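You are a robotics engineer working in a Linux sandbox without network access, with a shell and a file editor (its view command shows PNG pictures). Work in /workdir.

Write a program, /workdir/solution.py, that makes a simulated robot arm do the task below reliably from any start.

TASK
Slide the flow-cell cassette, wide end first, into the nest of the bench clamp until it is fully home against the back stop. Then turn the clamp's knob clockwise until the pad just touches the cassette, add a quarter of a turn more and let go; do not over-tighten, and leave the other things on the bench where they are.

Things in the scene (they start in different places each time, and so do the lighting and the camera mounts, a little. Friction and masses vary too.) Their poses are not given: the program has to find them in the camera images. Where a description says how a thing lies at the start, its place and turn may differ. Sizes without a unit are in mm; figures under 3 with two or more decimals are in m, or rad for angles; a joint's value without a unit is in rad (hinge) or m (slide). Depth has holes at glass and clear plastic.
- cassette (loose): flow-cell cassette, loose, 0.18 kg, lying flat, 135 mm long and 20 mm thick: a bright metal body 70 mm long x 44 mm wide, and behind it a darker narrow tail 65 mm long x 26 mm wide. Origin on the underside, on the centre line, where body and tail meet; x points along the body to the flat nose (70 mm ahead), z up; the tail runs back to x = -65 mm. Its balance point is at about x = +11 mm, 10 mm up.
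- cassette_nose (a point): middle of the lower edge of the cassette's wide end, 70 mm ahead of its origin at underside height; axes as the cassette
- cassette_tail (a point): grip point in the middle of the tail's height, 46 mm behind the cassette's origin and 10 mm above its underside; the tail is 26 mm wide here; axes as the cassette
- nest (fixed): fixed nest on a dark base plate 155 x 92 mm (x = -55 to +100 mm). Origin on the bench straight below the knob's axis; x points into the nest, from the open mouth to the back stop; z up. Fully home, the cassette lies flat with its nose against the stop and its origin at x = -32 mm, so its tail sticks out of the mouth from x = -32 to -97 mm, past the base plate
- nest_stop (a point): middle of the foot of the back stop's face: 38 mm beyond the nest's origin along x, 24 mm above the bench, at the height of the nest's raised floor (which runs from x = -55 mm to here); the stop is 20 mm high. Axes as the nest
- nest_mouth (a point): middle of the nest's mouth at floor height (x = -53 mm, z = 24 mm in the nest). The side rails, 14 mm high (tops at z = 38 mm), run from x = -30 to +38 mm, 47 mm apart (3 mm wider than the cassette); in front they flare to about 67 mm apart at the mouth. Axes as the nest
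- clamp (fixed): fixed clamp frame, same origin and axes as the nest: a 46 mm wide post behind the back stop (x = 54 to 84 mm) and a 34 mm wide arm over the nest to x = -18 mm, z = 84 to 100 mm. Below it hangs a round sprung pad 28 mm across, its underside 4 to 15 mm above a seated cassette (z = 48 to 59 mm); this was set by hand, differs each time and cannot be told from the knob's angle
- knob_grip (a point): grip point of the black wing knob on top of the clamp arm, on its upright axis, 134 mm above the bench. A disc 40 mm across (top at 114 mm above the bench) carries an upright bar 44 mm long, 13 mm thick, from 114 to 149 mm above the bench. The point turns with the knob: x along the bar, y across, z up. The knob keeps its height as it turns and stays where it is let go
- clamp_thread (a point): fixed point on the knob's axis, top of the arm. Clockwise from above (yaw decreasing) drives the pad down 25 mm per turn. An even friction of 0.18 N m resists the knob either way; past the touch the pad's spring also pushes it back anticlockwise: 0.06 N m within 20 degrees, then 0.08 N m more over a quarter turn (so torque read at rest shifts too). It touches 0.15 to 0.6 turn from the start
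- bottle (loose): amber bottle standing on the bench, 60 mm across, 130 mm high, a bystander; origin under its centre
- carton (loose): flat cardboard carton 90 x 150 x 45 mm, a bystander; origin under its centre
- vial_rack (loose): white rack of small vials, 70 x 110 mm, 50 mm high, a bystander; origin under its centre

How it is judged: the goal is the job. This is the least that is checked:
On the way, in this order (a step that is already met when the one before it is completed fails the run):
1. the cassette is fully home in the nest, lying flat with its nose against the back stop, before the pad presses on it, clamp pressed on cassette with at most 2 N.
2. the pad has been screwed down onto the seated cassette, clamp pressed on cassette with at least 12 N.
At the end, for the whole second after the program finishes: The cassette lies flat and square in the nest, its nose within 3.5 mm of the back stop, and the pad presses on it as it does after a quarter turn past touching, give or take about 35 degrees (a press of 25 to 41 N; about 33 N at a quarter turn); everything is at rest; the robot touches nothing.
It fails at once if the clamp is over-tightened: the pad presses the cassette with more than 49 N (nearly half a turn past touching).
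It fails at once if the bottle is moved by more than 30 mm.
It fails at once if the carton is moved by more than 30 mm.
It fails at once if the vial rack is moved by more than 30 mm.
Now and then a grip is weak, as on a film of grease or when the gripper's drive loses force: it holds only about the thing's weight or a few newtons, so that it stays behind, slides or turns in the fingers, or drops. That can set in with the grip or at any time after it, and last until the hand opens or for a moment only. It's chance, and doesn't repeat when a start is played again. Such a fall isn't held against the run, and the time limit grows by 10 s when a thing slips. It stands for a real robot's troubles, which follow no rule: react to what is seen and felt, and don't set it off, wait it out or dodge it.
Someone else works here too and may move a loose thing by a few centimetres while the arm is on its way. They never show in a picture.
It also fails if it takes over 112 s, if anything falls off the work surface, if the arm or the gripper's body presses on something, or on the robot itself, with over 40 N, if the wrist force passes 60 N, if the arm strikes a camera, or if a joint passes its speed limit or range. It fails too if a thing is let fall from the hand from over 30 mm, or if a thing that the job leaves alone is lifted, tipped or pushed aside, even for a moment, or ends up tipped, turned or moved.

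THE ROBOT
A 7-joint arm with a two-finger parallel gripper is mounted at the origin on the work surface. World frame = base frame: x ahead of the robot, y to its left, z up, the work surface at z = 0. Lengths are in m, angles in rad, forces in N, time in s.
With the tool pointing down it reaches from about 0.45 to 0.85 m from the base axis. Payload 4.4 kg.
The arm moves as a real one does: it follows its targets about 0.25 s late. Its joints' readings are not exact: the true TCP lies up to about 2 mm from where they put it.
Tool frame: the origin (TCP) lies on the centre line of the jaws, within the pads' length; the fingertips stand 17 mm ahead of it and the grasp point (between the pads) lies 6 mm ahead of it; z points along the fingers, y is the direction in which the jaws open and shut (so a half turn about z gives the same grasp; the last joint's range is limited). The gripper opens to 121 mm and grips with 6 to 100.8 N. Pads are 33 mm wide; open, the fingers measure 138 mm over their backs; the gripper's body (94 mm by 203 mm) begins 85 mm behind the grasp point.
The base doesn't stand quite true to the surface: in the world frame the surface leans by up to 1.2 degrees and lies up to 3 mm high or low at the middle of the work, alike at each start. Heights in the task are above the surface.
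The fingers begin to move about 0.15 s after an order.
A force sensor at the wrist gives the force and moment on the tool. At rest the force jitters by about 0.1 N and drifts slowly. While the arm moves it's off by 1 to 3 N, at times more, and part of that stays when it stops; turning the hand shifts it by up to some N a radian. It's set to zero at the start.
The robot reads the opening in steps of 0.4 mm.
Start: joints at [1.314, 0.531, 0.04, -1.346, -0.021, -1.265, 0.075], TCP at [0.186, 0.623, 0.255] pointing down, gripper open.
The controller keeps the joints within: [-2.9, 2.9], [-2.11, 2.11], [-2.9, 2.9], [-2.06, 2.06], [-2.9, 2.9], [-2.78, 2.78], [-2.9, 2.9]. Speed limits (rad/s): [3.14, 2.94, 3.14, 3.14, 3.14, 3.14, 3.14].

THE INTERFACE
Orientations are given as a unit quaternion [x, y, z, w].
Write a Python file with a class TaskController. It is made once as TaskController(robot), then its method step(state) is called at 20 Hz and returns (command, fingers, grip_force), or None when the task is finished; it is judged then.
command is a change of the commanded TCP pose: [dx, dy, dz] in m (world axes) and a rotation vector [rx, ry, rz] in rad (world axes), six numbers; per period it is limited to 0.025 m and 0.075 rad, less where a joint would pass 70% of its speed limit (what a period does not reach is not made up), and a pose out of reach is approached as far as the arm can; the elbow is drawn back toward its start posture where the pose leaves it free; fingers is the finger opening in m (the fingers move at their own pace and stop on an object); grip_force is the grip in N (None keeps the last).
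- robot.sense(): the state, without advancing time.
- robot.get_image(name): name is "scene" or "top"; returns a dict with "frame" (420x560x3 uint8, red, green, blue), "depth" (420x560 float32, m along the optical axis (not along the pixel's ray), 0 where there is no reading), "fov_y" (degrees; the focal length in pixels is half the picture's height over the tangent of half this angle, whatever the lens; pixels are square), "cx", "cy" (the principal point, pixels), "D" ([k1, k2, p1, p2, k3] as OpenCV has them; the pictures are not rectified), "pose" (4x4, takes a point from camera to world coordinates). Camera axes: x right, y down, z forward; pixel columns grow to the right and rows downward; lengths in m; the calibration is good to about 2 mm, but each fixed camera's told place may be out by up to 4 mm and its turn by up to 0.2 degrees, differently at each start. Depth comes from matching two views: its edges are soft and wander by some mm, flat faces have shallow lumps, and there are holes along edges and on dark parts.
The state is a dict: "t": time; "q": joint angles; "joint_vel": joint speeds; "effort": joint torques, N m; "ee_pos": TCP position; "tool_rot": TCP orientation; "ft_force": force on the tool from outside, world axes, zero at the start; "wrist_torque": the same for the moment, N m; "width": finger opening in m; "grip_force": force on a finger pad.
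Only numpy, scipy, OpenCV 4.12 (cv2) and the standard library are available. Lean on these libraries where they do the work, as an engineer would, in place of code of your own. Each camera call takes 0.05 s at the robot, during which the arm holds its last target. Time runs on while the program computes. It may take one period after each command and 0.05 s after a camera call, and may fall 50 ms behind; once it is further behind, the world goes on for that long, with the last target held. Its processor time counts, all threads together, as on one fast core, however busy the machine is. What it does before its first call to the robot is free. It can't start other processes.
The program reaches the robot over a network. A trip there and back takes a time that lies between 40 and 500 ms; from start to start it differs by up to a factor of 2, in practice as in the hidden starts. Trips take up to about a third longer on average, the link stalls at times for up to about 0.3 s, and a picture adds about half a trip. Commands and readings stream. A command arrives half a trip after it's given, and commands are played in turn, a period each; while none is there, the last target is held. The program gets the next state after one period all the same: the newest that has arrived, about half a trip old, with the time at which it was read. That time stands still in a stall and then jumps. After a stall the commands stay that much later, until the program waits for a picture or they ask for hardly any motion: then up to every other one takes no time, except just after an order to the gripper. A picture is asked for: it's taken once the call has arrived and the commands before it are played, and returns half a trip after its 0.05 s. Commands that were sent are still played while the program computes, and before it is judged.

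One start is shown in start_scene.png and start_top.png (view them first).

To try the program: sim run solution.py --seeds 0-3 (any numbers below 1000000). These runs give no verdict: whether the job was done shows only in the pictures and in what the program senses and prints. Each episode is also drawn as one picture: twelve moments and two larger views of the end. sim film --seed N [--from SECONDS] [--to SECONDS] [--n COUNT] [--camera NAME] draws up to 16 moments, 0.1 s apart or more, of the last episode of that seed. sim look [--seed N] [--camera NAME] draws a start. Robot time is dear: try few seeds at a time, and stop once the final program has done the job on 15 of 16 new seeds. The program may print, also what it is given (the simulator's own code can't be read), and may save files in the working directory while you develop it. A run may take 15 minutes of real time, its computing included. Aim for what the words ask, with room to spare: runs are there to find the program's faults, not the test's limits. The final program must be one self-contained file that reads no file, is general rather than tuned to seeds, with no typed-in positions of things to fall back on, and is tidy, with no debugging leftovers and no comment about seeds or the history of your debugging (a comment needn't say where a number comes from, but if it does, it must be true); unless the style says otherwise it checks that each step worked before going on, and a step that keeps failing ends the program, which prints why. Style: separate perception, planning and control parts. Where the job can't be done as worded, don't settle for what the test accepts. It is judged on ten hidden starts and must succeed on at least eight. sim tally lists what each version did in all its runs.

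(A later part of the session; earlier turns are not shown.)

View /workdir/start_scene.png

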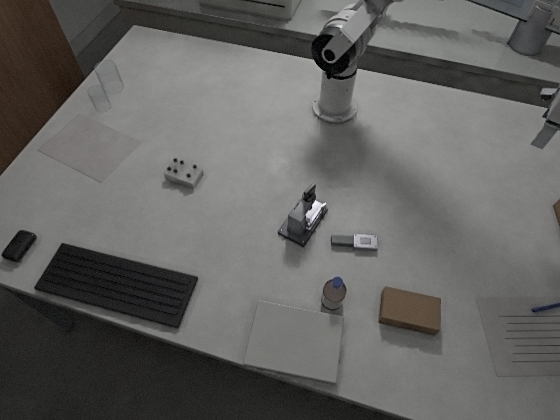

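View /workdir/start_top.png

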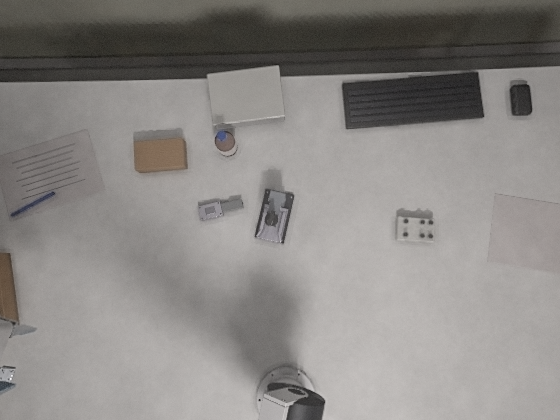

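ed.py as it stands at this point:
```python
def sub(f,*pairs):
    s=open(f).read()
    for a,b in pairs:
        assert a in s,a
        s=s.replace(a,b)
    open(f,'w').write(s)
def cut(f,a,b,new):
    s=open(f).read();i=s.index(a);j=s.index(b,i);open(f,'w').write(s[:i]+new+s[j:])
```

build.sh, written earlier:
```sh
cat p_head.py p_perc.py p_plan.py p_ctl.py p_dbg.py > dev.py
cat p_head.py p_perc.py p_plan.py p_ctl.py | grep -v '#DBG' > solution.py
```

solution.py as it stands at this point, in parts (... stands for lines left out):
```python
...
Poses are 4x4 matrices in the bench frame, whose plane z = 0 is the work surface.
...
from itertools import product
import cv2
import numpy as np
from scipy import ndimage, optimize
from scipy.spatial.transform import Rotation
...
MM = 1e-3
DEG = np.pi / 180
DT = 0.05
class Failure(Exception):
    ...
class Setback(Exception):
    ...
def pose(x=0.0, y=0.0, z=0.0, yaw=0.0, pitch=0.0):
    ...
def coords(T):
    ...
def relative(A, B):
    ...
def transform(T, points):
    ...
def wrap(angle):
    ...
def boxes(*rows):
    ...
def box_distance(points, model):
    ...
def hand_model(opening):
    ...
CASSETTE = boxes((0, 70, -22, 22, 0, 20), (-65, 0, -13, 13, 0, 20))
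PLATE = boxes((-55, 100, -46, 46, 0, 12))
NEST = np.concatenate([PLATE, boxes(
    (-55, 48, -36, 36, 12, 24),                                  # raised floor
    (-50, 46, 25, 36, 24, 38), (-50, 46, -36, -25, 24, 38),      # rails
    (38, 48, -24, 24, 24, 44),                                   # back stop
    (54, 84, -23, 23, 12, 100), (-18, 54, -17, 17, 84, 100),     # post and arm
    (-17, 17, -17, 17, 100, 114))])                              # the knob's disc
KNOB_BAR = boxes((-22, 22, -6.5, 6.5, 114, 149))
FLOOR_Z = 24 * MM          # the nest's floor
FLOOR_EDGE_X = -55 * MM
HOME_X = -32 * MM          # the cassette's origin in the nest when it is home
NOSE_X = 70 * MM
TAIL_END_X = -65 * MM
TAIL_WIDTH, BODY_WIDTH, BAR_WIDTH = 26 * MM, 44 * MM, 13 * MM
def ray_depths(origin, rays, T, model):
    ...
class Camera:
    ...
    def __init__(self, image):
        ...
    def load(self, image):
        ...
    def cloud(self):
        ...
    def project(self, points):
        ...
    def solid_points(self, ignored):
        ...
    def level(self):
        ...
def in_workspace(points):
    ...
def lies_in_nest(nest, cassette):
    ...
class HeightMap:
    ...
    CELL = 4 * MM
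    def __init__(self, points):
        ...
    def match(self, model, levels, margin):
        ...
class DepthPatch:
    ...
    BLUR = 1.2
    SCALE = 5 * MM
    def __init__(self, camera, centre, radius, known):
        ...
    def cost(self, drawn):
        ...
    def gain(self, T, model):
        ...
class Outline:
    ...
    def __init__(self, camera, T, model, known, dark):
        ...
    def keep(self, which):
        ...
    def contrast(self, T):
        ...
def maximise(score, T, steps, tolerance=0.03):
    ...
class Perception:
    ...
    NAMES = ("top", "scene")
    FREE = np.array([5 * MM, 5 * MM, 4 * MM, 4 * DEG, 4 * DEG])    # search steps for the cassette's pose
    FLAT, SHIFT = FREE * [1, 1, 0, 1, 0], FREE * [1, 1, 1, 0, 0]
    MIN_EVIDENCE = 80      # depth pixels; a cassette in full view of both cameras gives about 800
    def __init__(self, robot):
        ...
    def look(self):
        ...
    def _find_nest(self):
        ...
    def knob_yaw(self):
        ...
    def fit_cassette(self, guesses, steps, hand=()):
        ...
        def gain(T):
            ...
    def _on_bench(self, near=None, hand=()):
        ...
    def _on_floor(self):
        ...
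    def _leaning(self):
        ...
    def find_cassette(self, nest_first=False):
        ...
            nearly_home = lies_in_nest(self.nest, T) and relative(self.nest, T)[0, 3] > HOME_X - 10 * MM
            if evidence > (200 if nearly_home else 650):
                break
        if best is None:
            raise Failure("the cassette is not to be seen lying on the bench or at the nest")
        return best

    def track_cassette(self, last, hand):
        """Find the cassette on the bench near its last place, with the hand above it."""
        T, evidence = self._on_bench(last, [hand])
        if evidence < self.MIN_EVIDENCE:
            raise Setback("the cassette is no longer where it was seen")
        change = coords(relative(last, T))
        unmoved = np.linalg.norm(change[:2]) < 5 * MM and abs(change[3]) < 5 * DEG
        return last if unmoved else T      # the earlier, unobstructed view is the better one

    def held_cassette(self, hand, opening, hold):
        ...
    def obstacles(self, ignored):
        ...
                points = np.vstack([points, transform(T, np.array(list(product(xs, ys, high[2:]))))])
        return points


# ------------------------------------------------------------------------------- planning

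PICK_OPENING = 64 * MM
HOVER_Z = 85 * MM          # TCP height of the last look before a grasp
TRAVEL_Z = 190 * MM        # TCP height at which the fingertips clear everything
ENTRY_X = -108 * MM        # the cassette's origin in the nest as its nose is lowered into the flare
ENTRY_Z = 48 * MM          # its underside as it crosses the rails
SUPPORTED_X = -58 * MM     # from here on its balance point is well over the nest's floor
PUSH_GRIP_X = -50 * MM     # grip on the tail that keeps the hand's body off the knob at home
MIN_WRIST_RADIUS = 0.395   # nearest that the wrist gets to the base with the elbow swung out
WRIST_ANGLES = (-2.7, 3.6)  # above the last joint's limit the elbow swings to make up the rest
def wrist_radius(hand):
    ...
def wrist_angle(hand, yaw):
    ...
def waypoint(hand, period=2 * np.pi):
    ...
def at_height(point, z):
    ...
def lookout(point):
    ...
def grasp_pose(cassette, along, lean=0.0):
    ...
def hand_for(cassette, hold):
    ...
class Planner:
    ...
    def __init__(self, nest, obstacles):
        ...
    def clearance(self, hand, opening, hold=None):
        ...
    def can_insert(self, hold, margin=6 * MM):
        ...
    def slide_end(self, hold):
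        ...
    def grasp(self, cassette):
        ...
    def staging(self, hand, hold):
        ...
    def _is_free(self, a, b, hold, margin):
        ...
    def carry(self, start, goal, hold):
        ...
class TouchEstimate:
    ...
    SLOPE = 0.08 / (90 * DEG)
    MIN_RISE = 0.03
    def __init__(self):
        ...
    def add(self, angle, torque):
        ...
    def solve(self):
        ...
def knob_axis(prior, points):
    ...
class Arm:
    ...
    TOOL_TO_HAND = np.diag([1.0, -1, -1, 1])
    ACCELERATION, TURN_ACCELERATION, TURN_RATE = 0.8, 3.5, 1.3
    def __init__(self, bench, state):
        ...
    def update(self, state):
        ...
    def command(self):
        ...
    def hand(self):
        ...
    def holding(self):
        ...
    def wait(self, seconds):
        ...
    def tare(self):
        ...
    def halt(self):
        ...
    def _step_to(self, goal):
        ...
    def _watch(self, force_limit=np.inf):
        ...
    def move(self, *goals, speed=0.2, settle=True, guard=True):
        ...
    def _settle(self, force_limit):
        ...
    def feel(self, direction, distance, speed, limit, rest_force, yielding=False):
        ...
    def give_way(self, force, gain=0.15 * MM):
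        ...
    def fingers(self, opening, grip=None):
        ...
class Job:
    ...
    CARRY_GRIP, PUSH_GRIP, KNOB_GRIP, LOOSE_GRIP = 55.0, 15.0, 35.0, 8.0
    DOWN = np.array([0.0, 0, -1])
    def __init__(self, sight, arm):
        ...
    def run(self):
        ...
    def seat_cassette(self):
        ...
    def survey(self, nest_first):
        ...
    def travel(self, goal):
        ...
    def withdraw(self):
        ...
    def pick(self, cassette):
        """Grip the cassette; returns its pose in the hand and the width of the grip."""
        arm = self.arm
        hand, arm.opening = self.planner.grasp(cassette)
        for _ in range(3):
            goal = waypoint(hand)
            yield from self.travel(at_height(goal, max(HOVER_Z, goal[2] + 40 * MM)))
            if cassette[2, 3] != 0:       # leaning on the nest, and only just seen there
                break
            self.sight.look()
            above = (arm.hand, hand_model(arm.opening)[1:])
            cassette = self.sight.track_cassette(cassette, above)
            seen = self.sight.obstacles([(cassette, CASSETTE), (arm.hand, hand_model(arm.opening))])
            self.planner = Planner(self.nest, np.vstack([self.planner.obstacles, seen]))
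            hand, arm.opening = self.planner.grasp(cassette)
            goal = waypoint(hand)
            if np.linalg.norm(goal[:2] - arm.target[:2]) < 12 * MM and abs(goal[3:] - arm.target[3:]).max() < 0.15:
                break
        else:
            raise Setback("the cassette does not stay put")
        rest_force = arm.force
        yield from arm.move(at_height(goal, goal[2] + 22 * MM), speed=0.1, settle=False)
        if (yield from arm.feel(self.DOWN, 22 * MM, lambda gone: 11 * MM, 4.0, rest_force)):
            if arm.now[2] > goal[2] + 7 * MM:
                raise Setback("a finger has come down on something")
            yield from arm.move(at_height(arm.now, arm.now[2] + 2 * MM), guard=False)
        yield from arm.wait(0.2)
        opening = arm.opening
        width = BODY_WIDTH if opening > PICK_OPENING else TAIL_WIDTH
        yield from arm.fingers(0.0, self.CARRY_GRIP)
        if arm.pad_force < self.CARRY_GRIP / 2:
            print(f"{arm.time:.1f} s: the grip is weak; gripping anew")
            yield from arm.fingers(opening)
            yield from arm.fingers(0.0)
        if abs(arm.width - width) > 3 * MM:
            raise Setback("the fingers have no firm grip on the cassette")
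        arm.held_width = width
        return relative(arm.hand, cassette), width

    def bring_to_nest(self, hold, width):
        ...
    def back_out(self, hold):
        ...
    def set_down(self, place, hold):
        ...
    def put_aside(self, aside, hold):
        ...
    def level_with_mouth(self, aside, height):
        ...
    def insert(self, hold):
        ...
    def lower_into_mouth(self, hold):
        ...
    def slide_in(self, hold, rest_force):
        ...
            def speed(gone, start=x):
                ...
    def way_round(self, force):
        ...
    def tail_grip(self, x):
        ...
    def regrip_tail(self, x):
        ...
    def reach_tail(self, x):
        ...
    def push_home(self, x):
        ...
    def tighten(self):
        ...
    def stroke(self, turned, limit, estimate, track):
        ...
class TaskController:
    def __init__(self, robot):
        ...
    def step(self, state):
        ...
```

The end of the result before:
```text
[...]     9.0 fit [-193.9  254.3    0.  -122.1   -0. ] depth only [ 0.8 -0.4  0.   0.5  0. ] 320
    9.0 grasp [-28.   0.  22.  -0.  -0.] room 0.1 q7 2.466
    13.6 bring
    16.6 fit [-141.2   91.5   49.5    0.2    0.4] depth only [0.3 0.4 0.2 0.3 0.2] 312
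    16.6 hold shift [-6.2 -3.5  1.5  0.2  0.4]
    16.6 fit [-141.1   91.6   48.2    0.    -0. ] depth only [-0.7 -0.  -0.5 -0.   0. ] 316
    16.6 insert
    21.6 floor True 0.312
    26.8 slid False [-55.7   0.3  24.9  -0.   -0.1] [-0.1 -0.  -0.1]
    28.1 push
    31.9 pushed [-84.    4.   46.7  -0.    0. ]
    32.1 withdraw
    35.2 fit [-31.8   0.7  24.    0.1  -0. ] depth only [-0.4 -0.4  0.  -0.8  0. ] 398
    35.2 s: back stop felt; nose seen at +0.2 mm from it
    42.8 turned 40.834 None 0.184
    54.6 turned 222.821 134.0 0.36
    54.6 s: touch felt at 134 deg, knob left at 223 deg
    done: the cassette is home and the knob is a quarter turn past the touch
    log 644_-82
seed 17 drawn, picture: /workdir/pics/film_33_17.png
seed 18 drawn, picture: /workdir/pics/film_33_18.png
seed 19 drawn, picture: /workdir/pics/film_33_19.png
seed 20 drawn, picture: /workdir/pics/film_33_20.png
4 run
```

```bash
cd /workdir; python3 - <<'E'
from ed import *
sub('p_perc.py',('''    def track_cassette''','''    def in_view(self, cassette, hand):
        """Whether the oblique camera sees most of the cassette past the (pose, model) of the hand."""
        points = transform(cassette, np.array(list(product(np.linspace(-60, 65, 10), (-12, 12), (20,)))) * MM)
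        eye = self.cameras[1].pose[:3, 3]
        return np.isinf(ray_depths(eye, points - eye, *hand)).mean() > 0.65

    def track_cassette'''))
sub('p_plan.py',("# TCP height of the last look","# lowest TCP height of the last look"))
sub('p_ctl.py',('''            yield from self.travel(at_height(goal, max(HOVER_Z, goal[2] + 40 * MM)))
''','''            for height in np.linspace(HOVER_Z, TRAVEL_Z, 4):
                hover = at_height(goal, height)
                if self.sight.in_view(cassette, (pose(*hover), hand_model(arm.opening))):
                    break
            yield from self.travel(hover)
'''),("        yield from arm.move(at_height(goal, goal[2] + 22 * MM), speed=0.1, settle=False)\n","        yield from arm.move(at_height(goal, goal[2] + 22 * MM), speed=0.12, settle=False)\n"))
E
sh build.sh; grep -n "dbg\|DBG" solution.py; sim run dev.py --seeds 19 | head -12;  sim run solution.py --seeds 100-103
```

```text
seed 19: ran (57.8 s, 1.03 s of it while the program computed)
  peaks (forces smoothed over 0.04 s; joint_speed as a share of its limit): {'wrist_N': 17.07, 'joint_speed': 0.38}
  printed:
    0.0 nest score 0.354
    0.0 nest [629.5  -5.5   0.  -17.4   0. ] [ 5.4  2.8  0.  -0.3  0. ]
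    0.0 match 0.791
    0.0 fit [-175.8   90.1    0.   135.4   -0. ] depth only [-1.2 -0.3  0.  -0.   0. ] 761
    0.0 pick
    5.2 match 0.421
    5.2 fit [-174.8   90.8    0.   134.9   -0. ] depth only [-2.  -2.   0.   0.3  0. ] 418
    5.2 same [-0.2 -1.3  0.  -0.5 -0. ]
    5.2 grasp [-28.   0.  22.   0.  -0.] room 0.073 q7 -1.847
seed 100: ran (80.23 s, 1.41 s of it while the program computed)
  peaks (forces smoothed over 0.04 s; joint_speed as a share of its limit): {'wrist_N': 15.69, 'joint_speed': 0.46}
  printed:
    15.6 s: this grip does not suit the nest; trying again
    28.2 s: the cassette has shifted in the fingers; trying again
    51.2 s: the tail slides in the fingers; gripping anew
    57.5 s: back stop felt; nose seen at +0.9 mm from it
    76.5 s: touch felt at 165 deg, knob left at 254 deg
    done: the cassette is home and the knob is a quarter turn past the touch
seed 101: ran (56.18 s, 1.1 s of it while the program computed)
  peaks (forces smoothed over 0.04 s; joint_speed as a share of its limit): {'wrist_N': 13.65, 'joint_speed': 0.38}
  printed:
    32.2 s: back stop felt; nose seen at +0.2 mm from it
    52.7 s: touch felt at 158 deg, knob left at 247 deg
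    done: the cassette is home and the knob is a quarter turn past the touch
seed 102: ran (57.87 s, 1.26 s of it while the program computed)
  peaks (forces smoothed over 0.04 s; joint_speed as a share of its limit): {'wrist_N': 9.42, 'joint_speed': 0.53}; upsets: ['cassette was moved 26 mm at 3.0 s']
  printed:
    34.3 s: back stop felt; nose seen at +0.0 mm from it
    54.3 s: touch felt at 153 deg, knob left at 242 deg
    done: the cassette is home and the knob is a quarter turn past the touch
seed 103: ran (55.98 s, 1.33 s of it while the program computed)
  peaks (forces smoothed over 0.04 s; joint_speed as a share of its limit): {'wrist_N': 11.62, 'joint_speed': 0.4}; upsets: ['cassette was moved 18 mm at 3.3 s']
  printed:
    32.7 s: back stop felt; nose seen at +0.7 mm from it
    52.2 s: touch felt at 131 deg, knob left at 220 deg
    done: the cassette is home and the knob is a quarter turn past the touch
seed 100 drawn, picture: /workdir/pics/film_38_100.png
seed 101 drawn, picture: /workdir/pics/film_38_101.png
seed 102 drawn, picture: /workdir/pics/film_38_102.png
seed 103 drawn, picture: /workdir/pics/film_38_103.png
4 run
```

View /workdir/pics/film_38_100.png

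```bash
cd /workdir; sim run solution.py --seeds 104-107 | grep -v drawn; sim run solution.py --seeds 108-111| grep -v drawn
```

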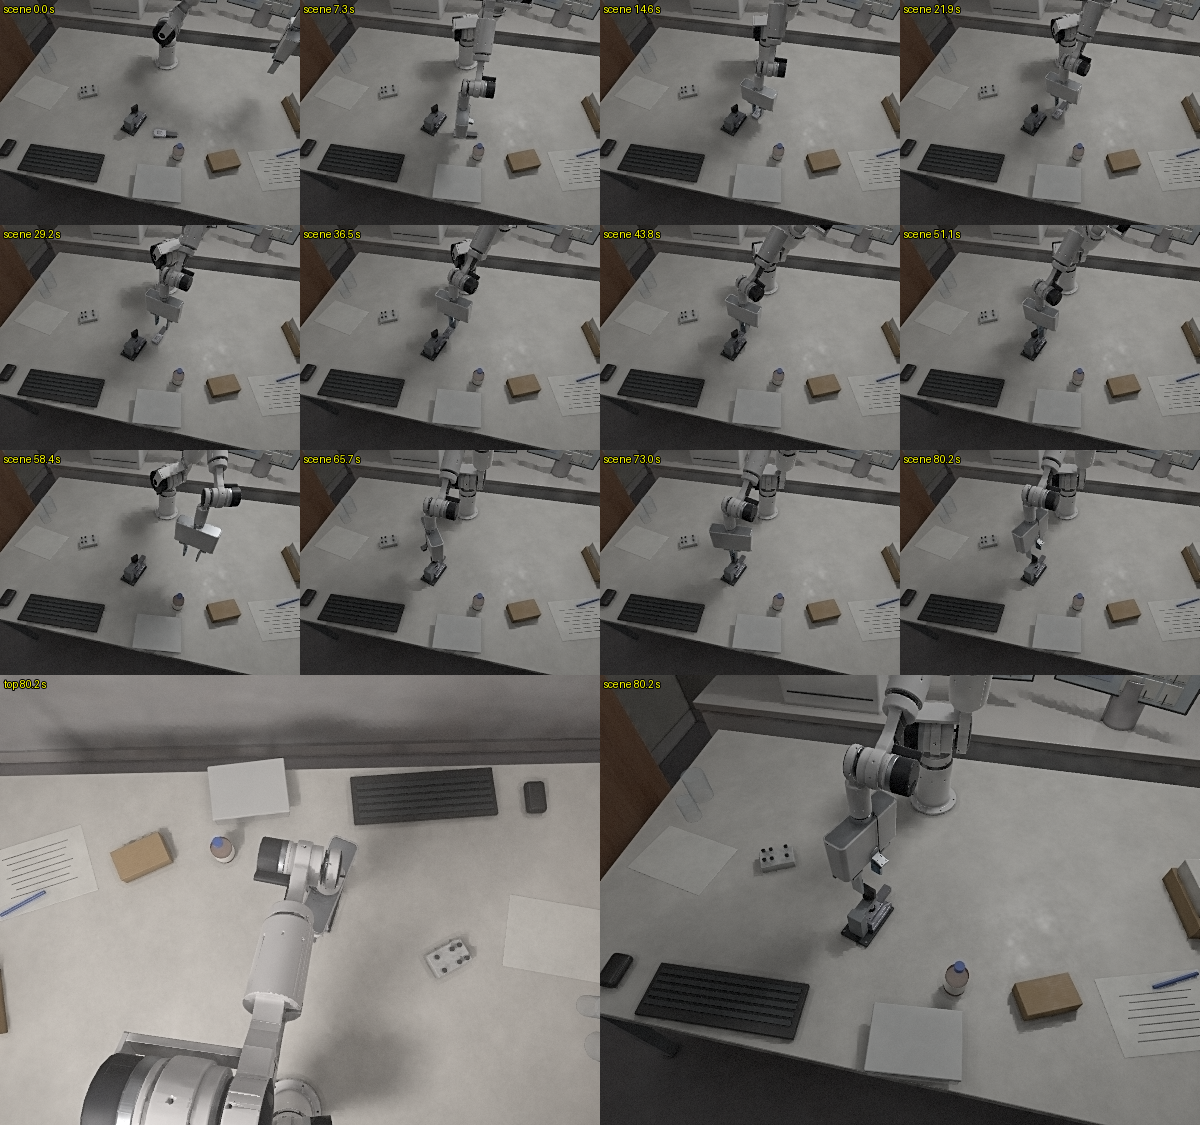

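```text
seed 104: ran (75.77 s, 2.2 s of it while the program computed)
  peaks (forces smoothed over 0.04 s; joint_speed as a share of its limit): {'wrist_N': 11.85, 'joint_speed': 0.47}
  printed:
    10.0 s: the cassette has slipped out of the fingers; trying again
    22.5 s: the cassette has slipped out of the fingers; trying again
    55.2 s: back stop felt; nose seen at +0.6 mm from it
    72.2 s: touch felt at 95 deg, knob left at 184 deg
    done: the cassette is home and the knob is a quarter turn past the touch
seed 105: ran (59.34 s, 1.27 s of it while the program computed)
  peaks (forces smoothed over 0.04 s; joint_speed as a share of its limit): {'wrist_N': 13.46, 'joint_speed': 0.38}; upsets: ['cassette was moved 29 mm at 3.5 s']
  printed:
    35.1 s: back stop felt; nose seen at +0.0 mm from it
    55.7 s: touch felt at 149 deg, knob left at 238 deg
    done: the cassette is home and the knob is a quarter turn past the touch
seed 106: ran (72.7 s, 1.23 s of it while the program computed)
  peaks (forces smoothed over 0.04 s; joint_speed as a share of its limit): {'wrist_N': 13.48, 'joint_speed': 0.42}
  printed:
    17.4 s: this grip does not suit the nest; trying again
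    46.4 s: back stop felt; nose seen at +0.0 mm from it
    68.7 s: touch felt at 191 deg, knob left at 280 deg
    done: the cassette is home and the knob is a quarter turn past the touch
seed 107: ran (66.91 s, 1.18 s of it while the program computed)
  peaks (forces smoothed over 0.04 s; joint_speed as a share of its limit): {'wrist_N': 9.11, 'joint_speed': 0.6}
  printed:
    17.4 s: this grip does not suit the nest; trying again
    44.9 s: back stop felt; nose seen at -1.2 mm from it
    63.2 s: touch felt at 98 deg, knob left at 187 deg
    done: the cassette is home and the knob is a quarter turn past the touch
4 run
seed 108: ran (59.28 s, 1.19 s of it while the program computed)
  peaks (forces smoothed over 0.04 s; joint_speed as a share of its limit): {'wrist_N': 12.69, 'joint_speed': 0.49}; upsets: ['cassette was moved 27 mm at 3.7 s']
  printed:
    35.3 s: back stop felt; nose seen at +1.4 mm from it
    55.5 s: touch felt at 122 deg, knob left at 211 deg
    done: the cassette is home and the knob is a quarter turn past the touch
seed 109: ran (53.97 s, 1.01 s of it while the program computed)
  peaks (forces smoothed over 0.04 s; joint_speed as a share of its limit): {'wrist_N': 11.95, 'joint_speed': 0.44}
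  printed:
    31.6 s: back stop felt; nose seen at +1.5 mm from it
    50.0 s: touch felt at 82 deg, knob left at 171 deg
    done: the cassette is home and the knob is a quarter turn past the touch
seed 110: ran (59.38 s, 1.07 s of it while the program computed)
  peaks (forces smoothed over 0.04 s; joint_speed as a share of its limit): {'wrist_N': 15.61, 'joint_speed': 0.38}
  printed:
    34.1 s: back stop felt; nose seen at +1.2 mm from it
    55.5 s: touch felt at 148 deg, knob left at 237 deg
    done: the cassette is home and the knob is a quarter turn past the touch
seed 111: ran (11.32 s, 0.88 s of it while the program computed)
  peaks (forces smoothed over 0.04 s; joint_speed as a share of its limit): {'wrist_N': 2.19, 'joint_speed': 0.34}
  printed:
    stopped: there is no free place beside the nest
4 run
```

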